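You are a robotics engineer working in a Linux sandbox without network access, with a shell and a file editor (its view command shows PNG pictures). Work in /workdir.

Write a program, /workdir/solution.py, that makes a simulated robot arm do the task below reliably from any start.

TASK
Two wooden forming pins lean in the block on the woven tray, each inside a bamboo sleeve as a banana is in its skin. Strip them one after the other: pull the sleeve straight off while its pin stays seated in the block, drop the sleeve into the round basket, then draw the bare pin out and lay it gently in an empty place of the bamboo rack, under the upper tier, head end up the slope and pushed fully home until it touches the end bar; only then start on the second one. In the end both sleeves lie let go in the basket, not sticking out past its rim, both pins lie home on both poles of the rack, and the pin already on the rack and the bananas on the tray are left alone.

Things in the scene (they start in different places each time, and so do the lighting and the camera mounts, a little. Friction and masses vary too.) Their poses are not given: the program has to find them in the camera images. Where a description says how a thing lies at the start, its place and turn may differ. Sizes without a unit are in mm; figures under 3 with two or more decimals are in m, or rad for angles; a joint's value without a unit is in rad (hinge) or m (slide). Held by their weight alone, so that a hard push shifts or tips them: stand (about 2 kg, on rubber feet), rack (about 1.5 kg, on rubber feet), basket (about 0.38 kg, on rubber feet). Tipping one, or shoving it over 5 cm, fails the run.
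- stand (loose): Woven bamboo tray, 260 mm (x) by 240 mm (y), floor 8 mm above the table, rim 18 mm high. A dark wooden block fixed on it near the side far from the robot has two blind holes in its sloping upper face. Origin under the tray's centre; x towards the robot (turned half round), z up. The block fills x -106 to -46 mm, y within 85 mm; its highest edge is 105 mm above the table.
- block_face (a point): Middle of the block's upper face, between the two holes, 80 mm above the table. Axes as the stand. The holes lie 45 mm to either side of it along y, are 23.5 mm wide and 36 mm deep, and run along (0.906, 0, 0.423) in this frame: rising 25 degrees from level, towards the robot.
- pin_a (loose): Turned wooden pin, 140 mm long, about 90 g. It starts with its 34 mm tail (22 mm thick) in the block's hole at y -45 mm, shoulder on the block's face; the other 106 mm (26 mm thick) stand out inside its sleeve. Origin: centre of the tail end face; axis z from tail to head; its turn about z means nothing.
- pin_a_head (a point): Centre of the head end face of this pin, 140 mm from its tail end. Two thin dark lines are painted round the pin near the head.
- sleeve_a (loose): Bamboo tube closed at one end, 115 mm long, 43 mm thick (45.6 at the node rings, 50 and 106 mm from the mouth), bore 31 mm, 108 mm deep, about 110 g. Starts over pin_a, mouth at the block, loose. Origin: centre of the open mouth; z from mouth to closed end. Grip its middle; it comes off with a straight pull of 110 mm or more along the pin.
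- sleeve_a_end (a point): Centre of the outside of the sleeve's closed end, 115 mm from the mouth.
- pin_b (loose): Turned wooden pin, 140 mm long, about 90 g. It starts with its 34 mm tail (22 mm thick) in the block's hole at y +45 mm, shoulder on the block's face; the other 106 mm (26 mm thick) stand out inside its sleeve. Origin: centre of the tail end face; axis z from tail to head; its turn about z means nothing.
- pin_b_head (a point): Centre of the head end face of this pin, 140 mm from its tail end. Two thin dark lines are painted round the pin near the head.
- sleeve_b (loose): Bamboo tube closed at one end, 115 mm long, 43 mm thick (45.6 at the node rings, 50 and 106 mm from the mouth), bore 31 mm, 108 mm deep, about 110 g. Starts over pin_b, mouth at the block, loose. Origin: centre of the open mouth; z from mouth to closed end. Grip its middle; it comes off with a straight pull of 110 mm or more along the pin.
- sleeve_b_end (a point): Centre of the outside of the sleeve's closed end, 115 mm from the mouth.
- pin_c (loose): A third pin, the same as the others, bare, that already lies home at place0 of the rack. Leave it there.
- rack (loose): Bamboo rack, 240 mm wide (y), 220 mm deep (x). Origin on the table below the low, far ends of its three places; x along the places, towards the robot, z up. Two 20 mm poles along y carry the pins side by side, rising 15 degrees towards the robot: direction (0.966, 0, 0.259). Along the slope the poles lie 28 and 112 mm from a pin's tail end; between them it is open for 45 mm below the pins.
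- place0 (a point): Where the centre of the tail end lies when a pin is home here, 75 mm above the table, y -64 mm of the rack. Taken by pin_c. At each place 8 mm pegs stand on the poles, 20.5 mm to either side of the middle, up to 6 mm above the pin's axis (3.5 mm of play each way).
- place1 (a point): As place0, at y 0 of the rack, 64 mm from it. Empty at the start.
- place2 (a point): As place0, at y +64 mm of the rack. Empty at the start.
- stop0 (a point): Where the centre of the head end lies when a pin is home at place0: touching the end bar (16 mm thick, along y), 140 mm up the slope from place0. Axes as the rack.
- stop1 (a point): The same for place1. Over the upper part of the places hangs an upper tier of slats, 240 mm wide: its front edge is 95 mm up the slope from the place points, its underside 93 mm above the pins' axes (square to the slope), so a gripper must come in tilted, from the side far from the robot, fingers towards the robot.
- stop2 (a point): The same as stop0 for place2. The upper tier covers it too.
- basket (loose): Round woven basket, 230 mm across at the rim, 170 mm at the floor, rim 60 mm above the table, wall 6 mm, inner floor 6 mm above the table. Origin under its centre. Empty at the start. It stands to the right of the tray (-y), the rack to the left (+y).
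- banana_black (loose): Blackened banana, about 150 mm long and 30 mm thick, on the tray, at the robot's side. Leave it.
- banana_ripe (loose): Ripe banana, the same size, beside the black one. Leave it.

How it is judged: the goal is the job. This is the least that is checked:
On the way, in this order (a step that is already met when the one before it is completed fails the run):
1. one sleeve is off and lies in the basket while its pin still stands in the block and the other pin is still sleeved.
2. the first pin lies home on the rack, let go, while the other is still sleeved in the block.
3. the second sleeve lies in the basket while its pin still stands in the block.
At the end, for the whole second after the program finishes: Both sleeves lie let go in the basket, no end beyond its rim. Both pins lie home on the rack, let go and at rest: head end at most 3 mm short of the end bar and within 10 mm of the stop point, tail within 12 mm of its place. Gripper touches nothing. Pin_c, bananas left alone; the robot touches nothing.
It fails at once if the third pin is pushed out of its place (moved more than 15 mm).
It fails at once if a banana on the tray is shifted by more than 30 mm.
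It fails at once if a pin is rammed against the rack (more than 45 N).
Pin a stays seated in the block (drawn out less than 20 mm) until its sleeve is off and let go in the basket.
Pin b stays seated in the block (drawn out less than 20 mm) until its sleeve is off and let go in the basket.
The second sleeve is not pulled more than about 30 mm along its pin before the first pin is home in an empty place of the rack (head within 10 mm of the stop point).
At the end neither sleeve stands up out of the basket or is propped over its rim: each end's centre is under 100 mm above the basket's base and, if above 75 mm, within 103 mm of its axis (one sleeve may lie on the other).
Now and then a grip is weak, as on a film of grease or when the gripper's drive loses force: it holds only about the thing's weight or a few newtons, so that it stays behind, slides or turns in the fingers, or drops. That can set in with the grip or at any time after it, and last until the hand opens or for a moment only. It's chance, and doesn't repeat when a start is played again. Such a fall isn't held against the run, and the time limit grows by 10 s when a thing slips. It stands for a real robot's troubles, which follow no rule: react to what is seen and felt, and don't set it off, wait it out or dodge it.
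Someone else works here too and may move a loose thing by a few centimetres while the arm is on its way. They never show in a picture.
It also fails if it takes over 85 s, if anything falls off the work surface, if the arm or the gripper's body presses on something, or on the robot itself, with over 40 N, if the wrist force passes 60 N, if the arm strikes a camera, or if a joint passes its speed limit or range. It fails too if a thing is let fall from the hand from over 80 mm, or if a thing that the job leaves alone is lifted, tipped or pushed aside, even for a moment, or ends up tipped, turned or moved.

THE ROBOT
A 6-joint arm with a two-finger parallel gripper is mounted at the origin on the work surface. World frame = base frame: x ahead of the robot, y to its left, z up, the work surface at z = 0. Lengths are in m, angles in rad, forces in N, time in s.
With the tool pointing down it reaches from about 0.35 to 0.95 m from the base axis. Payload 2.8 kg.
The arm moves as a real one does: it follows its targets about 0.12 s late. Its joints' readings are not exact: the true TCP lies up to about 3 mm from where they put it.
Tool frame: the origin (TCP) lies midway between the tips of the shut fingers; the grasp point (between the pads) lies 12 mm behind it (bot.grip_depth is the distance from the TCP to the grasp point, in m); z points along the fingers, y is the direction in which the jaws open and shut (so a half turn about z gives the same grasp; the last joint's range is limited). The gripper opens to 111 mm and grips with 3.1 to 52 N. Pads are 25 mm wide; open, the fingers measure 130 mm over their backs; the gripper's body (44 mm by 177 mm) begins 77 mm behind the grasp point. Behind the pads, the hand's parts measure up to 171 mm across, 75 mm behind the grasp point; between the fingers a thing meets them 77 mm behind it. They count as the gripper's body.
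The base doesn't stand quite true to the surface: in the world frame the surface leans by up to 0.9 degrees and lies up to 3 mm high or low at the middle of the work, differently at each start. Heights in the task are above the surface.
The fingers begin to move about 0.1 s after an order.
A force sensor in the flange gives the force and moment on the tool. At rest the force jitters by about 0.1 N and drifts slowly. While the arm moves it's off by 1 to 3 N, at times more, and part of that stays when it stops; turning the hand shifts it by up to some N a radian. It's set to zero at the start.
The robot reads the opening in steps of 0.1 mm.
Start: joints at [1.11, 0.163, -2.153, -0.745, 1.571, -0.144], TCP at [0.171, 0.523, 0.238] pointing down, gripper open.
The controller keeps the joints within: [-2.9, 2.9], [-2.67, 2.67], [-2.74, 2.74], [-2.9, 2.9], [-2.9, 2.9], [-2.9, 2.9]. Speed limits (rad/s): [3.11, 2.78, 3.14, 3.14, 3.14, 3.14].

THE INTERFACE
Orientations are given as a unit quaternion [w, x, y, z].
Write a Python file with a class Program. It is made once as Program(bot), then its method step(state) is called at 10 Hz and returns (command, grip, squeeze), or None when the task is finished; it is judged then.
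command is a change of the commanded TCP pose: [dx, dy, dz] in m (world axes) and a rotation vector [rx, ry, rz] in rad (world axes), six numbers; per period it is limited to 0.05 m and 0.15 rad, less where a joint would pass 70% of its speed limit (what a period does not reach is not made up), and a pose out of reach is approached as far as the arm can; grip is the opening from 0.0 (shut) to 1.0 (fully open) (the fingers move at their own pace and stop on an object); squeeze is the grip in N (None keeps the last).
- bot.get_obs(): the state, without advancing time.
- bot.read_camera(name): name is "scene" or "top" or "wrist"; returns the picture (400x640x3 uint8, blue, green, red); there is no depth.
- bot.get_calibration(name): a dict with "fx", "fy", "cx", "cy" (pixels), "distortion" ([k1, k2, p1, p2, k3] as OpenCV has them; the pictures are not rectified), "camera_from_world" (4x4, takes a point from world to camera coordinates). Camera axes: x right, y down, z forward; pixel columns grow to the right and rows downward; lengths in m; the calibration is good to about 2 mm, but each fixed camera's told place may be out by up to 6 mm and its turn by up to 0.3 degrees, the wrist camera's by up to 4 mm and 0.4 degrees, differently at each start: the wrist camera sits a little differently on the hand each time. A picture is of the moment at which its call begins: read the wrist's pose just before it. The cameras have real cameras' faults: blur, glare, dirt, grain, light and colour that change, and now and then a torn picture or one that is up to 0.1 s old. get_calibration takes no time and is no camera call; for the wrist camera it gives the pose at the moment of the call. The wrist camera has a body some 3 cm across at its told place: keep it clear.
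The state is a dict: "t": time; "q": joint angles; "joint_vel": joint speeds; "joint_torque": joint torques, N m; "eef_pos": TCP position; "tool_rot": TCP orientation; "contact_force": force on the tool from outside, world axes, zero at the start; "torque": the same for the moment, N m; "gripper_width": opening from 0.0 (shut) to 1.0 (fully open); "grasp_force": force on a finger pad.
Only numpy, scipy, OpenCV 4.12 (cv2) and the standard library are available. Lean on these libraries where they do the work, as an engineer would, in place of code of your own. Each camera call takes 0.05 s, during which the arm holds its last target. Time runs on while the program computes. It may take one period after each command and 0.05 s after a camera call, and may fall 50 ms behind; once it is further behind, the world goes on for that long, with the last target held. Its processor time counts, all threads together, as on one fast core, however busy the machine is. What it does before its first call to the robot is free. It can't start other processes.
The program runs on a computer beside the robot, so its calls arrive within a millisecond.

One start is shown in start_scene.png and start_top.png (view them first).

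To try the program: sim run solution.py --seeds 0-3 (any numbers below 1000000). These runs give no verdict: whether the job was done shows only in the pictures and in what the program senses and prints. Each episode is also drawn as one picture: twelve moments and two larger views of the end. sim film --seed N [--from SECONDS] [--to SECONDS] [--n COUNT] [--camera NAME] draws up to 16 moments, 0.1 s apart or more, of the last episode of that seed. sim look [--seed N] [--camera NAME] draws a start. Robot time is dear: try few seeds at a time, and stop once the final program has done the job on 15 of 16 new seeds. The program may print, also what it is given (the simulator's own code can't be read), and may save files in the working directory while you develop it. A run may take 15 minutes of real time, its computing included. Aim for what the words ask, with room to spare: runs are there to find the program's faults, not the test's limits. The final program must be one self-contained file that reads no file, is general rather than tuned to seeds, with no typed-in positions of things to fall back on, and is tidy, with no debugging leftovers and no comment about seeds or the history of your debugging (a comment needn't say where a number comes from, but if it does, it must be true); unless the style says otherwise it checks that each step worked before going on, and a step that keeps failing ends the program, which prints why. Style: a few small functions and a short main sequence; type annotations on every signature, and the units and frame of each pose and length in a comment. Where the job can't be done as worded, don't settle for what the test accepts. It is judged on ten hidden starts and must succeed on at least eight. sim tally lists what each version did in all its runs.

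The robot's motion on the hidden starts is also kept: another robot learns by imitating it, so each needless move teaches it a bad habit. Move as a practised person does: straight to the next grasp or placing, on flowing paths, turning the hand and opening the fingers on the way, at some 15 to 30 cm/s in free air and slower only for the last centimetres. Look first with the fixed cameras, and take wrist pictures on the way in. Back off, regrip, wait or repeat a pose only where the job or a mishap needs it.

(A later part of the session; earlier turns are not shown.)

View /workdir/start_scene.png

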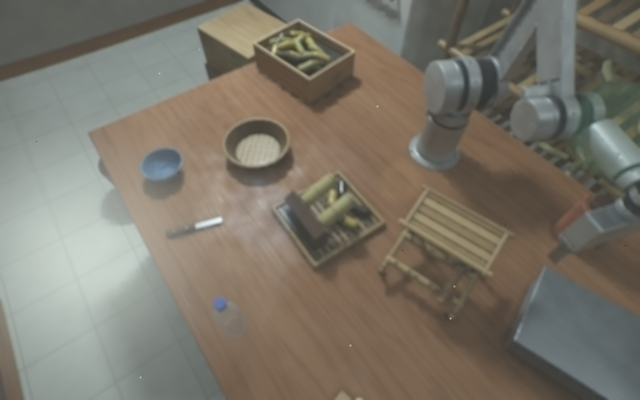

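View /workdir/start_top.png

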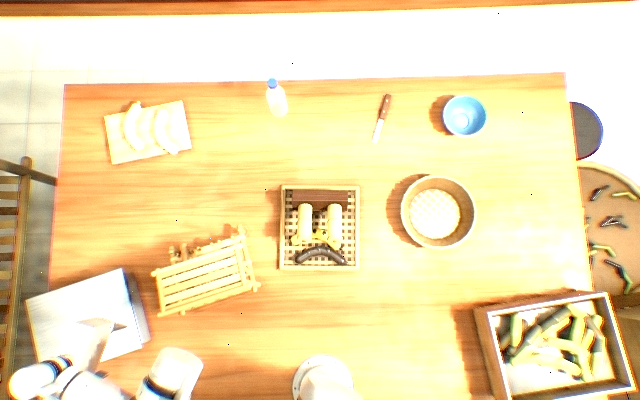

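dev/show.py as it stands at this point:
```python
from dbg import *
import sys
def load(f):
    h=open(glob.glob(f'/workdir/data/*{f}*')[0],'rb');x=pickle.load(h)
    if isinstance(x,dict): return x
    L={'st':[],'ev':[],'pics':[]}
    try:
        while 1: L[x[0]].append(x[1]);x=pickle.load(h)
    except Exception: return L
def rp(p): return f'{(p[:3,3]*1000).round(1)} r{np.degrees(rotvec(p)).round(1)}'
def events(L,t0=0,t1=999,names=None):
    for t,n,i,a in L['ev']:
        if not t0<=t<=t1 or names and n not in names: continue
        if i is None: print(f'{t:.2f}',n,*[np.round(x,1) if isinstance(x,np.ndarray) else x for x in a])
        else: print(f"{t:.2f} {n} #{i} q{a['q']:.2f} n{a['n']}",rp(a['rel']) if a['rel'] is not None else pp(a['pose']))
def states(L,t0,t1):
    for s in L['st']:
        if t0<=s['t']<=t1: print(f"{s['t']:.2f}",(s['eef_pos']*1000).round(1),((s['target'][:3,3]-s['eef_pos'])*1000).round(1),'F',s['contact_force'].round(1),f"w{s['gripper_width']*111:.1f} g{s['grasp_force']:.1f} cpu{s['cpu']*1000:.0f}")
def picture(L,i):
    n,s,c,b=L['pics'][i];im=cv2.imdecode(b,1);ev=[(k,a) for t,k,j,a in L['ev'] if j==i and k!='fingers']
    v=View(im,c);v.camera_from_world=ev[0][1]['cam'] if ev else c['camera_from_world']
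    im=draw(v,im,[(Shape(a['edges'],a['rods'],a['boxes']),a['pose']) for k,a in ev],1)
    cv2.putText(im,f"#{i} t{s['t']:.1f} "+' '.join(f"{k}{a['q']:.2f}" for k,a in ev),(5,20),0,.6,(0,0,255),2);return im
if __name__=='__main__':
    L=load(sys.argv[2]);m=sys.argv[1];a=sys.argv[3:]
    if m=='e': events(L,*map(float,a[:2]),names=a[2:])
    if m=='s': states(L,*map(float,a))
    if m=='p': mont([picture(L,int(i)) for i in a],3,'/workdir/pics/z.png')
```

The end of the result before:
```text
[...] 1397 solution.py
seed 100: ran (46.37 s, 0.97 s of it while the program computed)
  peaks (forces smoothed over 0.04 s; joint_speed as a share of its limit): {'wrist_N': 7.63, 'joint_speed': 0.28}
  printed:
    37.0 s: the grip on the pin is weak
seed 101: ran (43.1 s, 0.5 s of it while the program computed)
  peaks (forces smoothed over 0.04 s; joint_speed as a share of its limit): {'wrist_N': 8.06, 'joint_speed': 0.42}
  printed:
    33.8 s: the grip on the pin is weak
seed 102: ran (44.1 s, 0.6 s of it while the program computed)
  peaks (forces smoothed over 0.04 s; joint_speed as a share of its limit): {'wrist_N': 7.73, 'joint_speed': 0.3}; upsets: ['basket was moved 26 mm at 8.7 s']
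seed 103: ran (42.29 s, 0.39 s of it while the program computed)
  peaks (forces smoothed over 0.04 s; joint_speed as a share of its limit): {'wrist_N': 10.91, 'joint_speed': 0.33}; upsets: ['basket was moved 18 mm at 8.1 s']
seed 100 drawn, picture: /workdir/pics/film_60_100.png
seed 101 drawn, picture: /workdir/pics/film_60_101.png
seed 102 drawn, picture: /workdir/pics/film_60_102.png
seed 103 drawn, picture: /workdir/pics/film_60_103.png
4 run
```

```bash
cd /workdir && sim run solution.py --seeds 104-107; sim run solution.py --seeds 108-111; cat > dev/ends.py <<'E'
import cv2,glob,sys,numpy as np
ims=[]
for s in sys.argv[1:]:
    im=cv2.imread(sorted(glob.glob(f'/workdir/pics/film_*_{s}.png'))[-1])[675:]
    o=np.hstack([im[80:450,:600],cv2.resize(im[110:310,790:1150],(666,370))]);cv2.putText(o,s,(5,30),0,1,(0,0,255),2);ims.append(cv2.resize(o,None,fx=.75,fy=.75,interpolation=cv2.INTER_AREA))
cv2.imwrite('/workdir/pics/z.png',np.vstack([np.hstack(ims[i:i+2]) for i in range(0,len(ims),2)]))
E
python3 dev/ends.py $(seq 100 111)
```

View /workdir/pics/z.png

```text
seed 104: ran (41.23 s, 0.42 s of it while the program computed)
  peaks (forces smoothed over 0.04 s; joint_speed as a share of its limit): {'wrist_N': 10.84, 'joint_speed': 0.46}
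seed 105: ran (42.18 s, 0.28 s of it while the program computed)
  peaks (forces smoothed over 0.04 s; joint_speed as a share of its limit): {'wrist_N': 7.84, 'joint_speed': 0.34}; upsets: ['basket was moved 29 mm at 8.4 s']
seed 106: ran (42.63 s, 0.48 s of it while the program computed)
  peaks (forces smoothed over 0.04 s; joint_speed as a share of its limit): {'wrist_N': 9.27, 'joint_speed': 0.34}
seed 107: ran (41.88 s, 0.23 s of it while the program computed)
  peaks (forces smoothed over 0.04 s; joint_speed as a share of its limit): {'wrist_N': 9.63, 'joint_speed': 0.41}
seed 104 drawn, picture: /workdir/pics/film_64_104.png
seed 105 drawn, picture: /workdir/pics/film_64_105.png
seed 106 drawn, picture: /workdir/pics/film_64_106.png
seed 107 drawn, picture: /workdir/pics/film_64_107.png
4 run
seed 108: ran (42.01 s, 0.86 s of it while the program computed)
  peaks (forces smoothed over 0.04 s; joint_speed as a share of its limit): {'wrist_N': 6.98, 'joint_speed': 0.41}; upsets: ['basket was moved 27 mm at 8.3 s']
seed 109: ran (41.54 s, 0.44 s of it while the program computed)
  peaks (forces smoothed over 0.04 s; joint_speed as a share of its limit): {'wrist_N': 13.68, 'joint_speed': 0.38}
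seed 110: ran (42.14 s, 0.74 s of it while the program computed)
  peaks (forces smoothed over 0.04 s; joint_speed as a share of its limit): {'wrist_N': 8.51, 'joint_speed': 0.4}
seed 111: ran (47.14 s, 0.49 s of it while the program computed)
  peaks (forces smoothed over 0.04 s; joint_speed as a share of its limit): {'wrist_N': 10.29, 'joint_speed': 0.28}
  printed:
    26.7 s: the grip on the sleeve is weak
    28.4 s: the grip on the sleeve is weak
seed 108 drawn, picture: /workdir/pics/film_68_108.png
seed 109 drawn, picture: /workdir/pics/film_68_109.png
seed 110 drawn, picture: /workdir/pics/film_68_110.png
seed 111 drawn, picture: /workdir/pics/film_68_111.png
4 run
```

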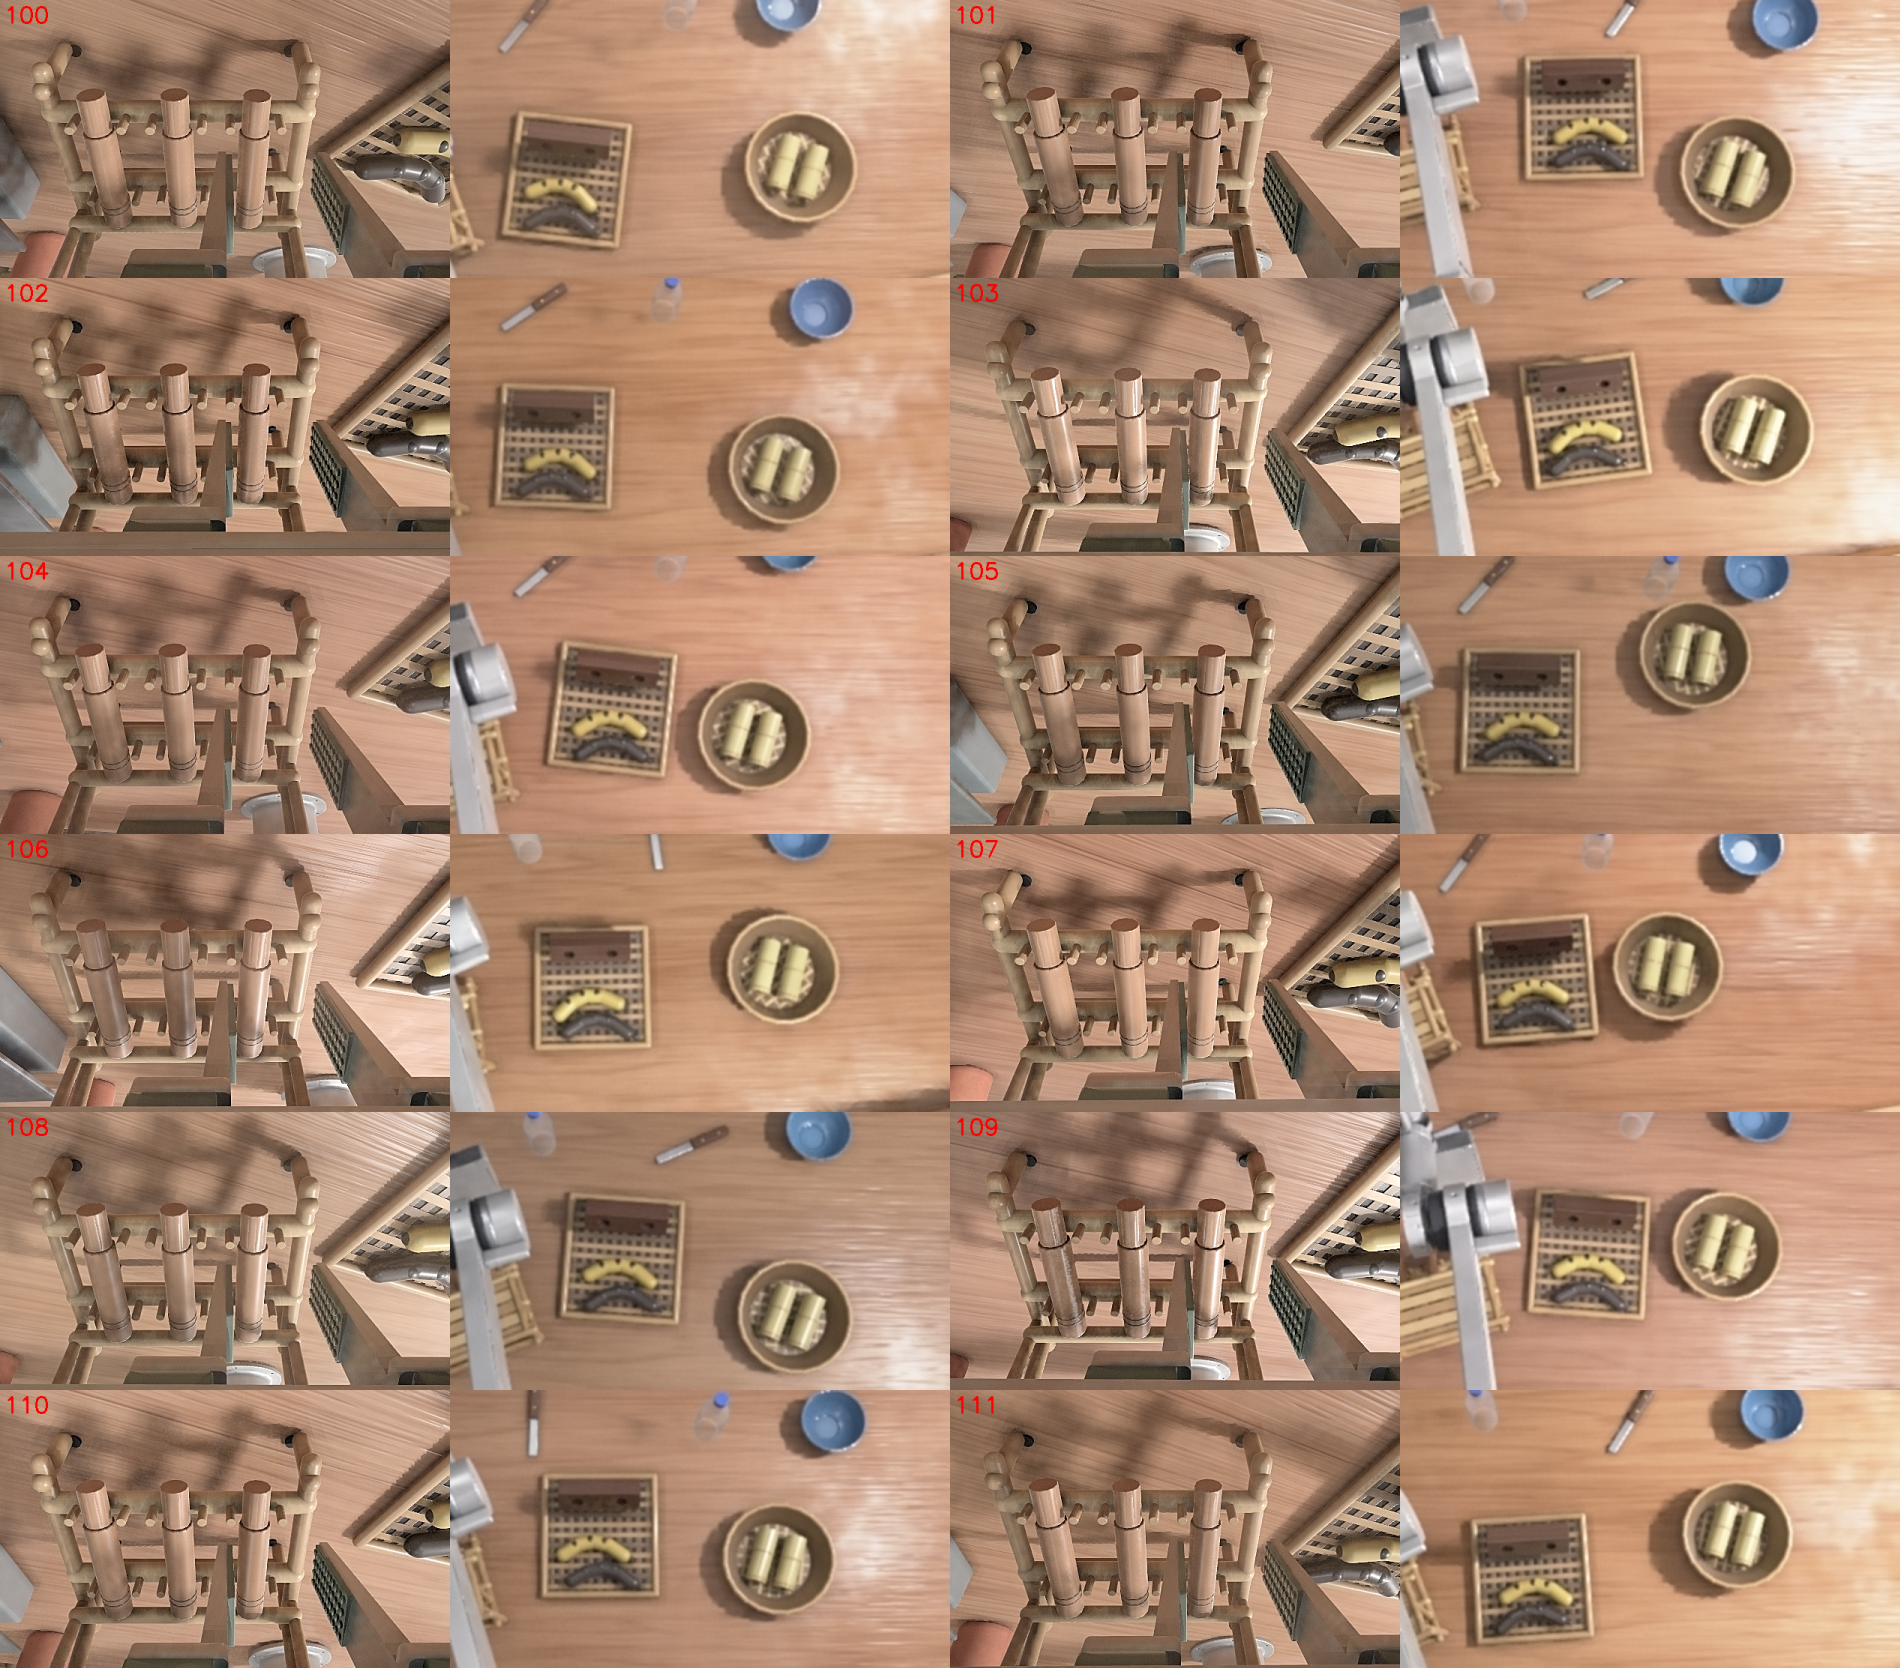

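```bash
cd /workdir && sim run solution.py --seeds 112-115; python3 dev/ends.py $(seq 112 115); sim tally; grep -n -i -E "seed|debug|open\(|TODO" solution.py
```

View /workdir/pics/z.png

```text
seed 112: ran (40.11 s, 0.31 s of it while the program computed)
  peaks (forces smoothed over 0.04 s; joint_speed as a share of its limit): {'wrist_N': 11.09, 'joint_speed': 0.52}
seed 113: ran (43.18 s, 0.48 s of it while the program computed)
  peaks (forces smoothed over 0.04 s; joint_speed as a share of its limit): {'wrist_N': 11.05, 'joint_speed': 0.39}
  printed:
    5.5 s: the grip on the sleeve is weak
seed 114: ran (42.88 s, 0.28 s of it while the program computed)
  peaks (forces smoothed over 0.04 s; joint_speed as a share of its limit): {'wrist_N': 9.76, 'joint_speed': 0.32}
seed 115: ran (41.51 s, 0.51 s of it while the program computed)
  peaks (forces smoothed over 0.04 s; joint_speed as a share of its limit): {'wrist_N': 11.11, 'joint_speed': 0.37}
seed 112 drawn, picture: /workdir/pics/film_72_112.png
seed 113 drawn, picture: /workdir/pics/film_72_113.png
seed 114 drawn, picture: /workdir/pics/film_72_114.png
seed 115 drawn, picture: /workdir/pics/film_72_115.png
4 run
versions 1-3: 14 runs
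version 4, dev/run.py: 4 runs, on seeds 1-4; peak wrist force 16 N, highest fall 5 mm, largest shift of a thing to be left alone 13 mm
version 5, dev/runi.py: 4 runs, on seeds 5-8; peak wrist force 30 N, highest fall 151 mm, largest shift of a thing to be left alone 11 mm
version 6, dev/runi.py: 4 runs, on seeds 5,8-10; peak wrist force 43 N, highest fall 116 mm, largest shift of a thing to be left alone 10 mm
version 7, dev/runi.py: 4 runs, on seeds 12-15; peak wrist force 27 N, highest fall 129 mm, largest shift of a thing to be left alone 6 mm
version 8, dev/run.py: 4 runs, on seeds 14-17; peak wrist force 62 N, highest fall 5 mm, largest shift of a thing to be left alone 3 mm
version 9, dev/run.py: 4 runs, on seeds 16,18-20; peak wrist force 18 N, highest fall 9 mm, largest shift of a thing to be left alone 3 mm
version 10, dev/runi.py: 4 runs, on seeds 21-24; peak wrist force 12 N, highest fall 140 mm, largest shift of a thing to be left alone 6 mm
version 11, dev/runi.py: 4 runs, on seeds 21-24; peak wrist force 48 N, highest fall 68 mm, largest shift of a thing to be left alone 34 mm
version 12, dev/runi.py: 4 runs, on seeds 14,22,24-25; peak wrist force 16 N, highest fall 7 mm, largest shift of a thing to be left alone 7 mm
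version 13, dev/runi.py: 2 runs, on seeds 22,26; peak wrist force 10 N, highest fall 7 mm, largest shift of a thing to be left alone 0 mm
version 14, dev/runi.py: 4 runs, on seeds 27-30; peak wrist force 32 N, highest fall 130 mm, largest shift of a thing to be left alone 12 mm
version 15, solution.py as it stands: 16 runs, on seeds 100-115; peak wrist force 14 N, highest fall 20 mm, largest shift of a thing to be left alone 5 mm
```

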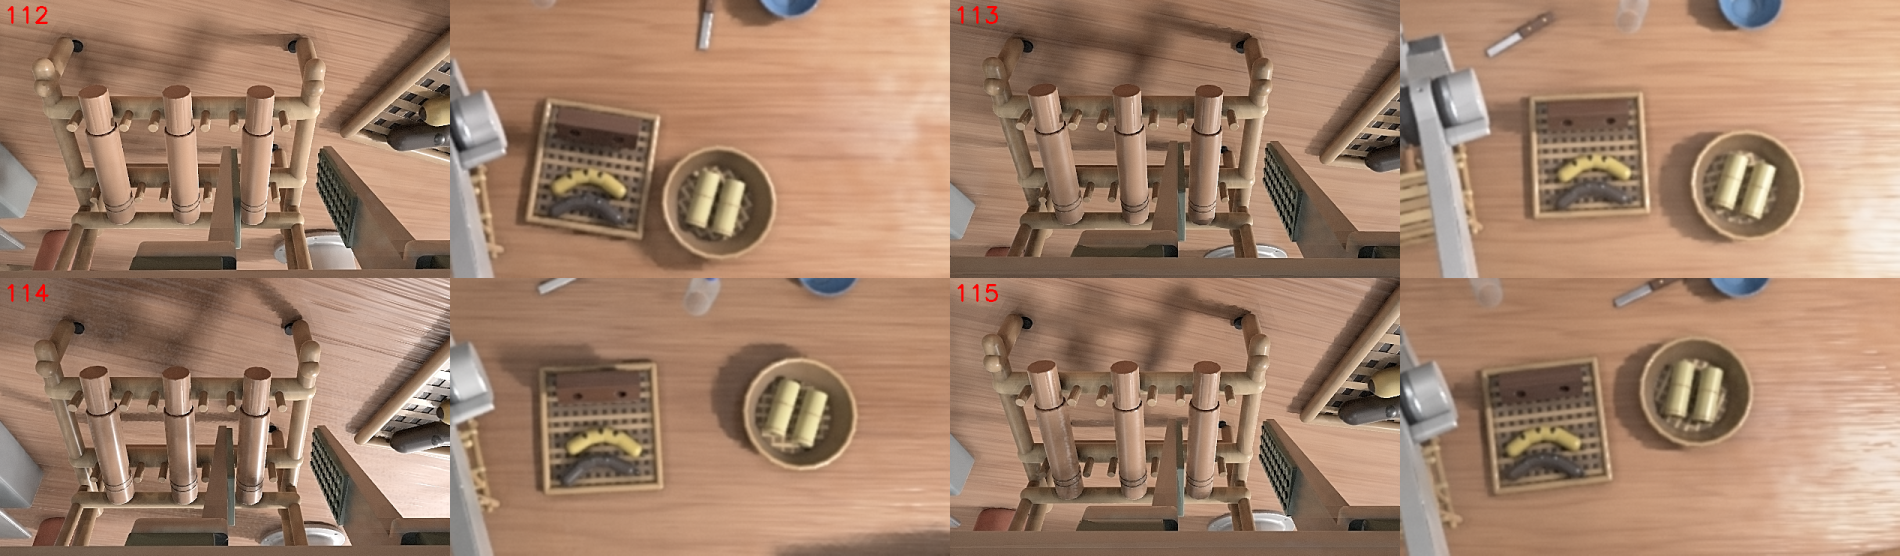

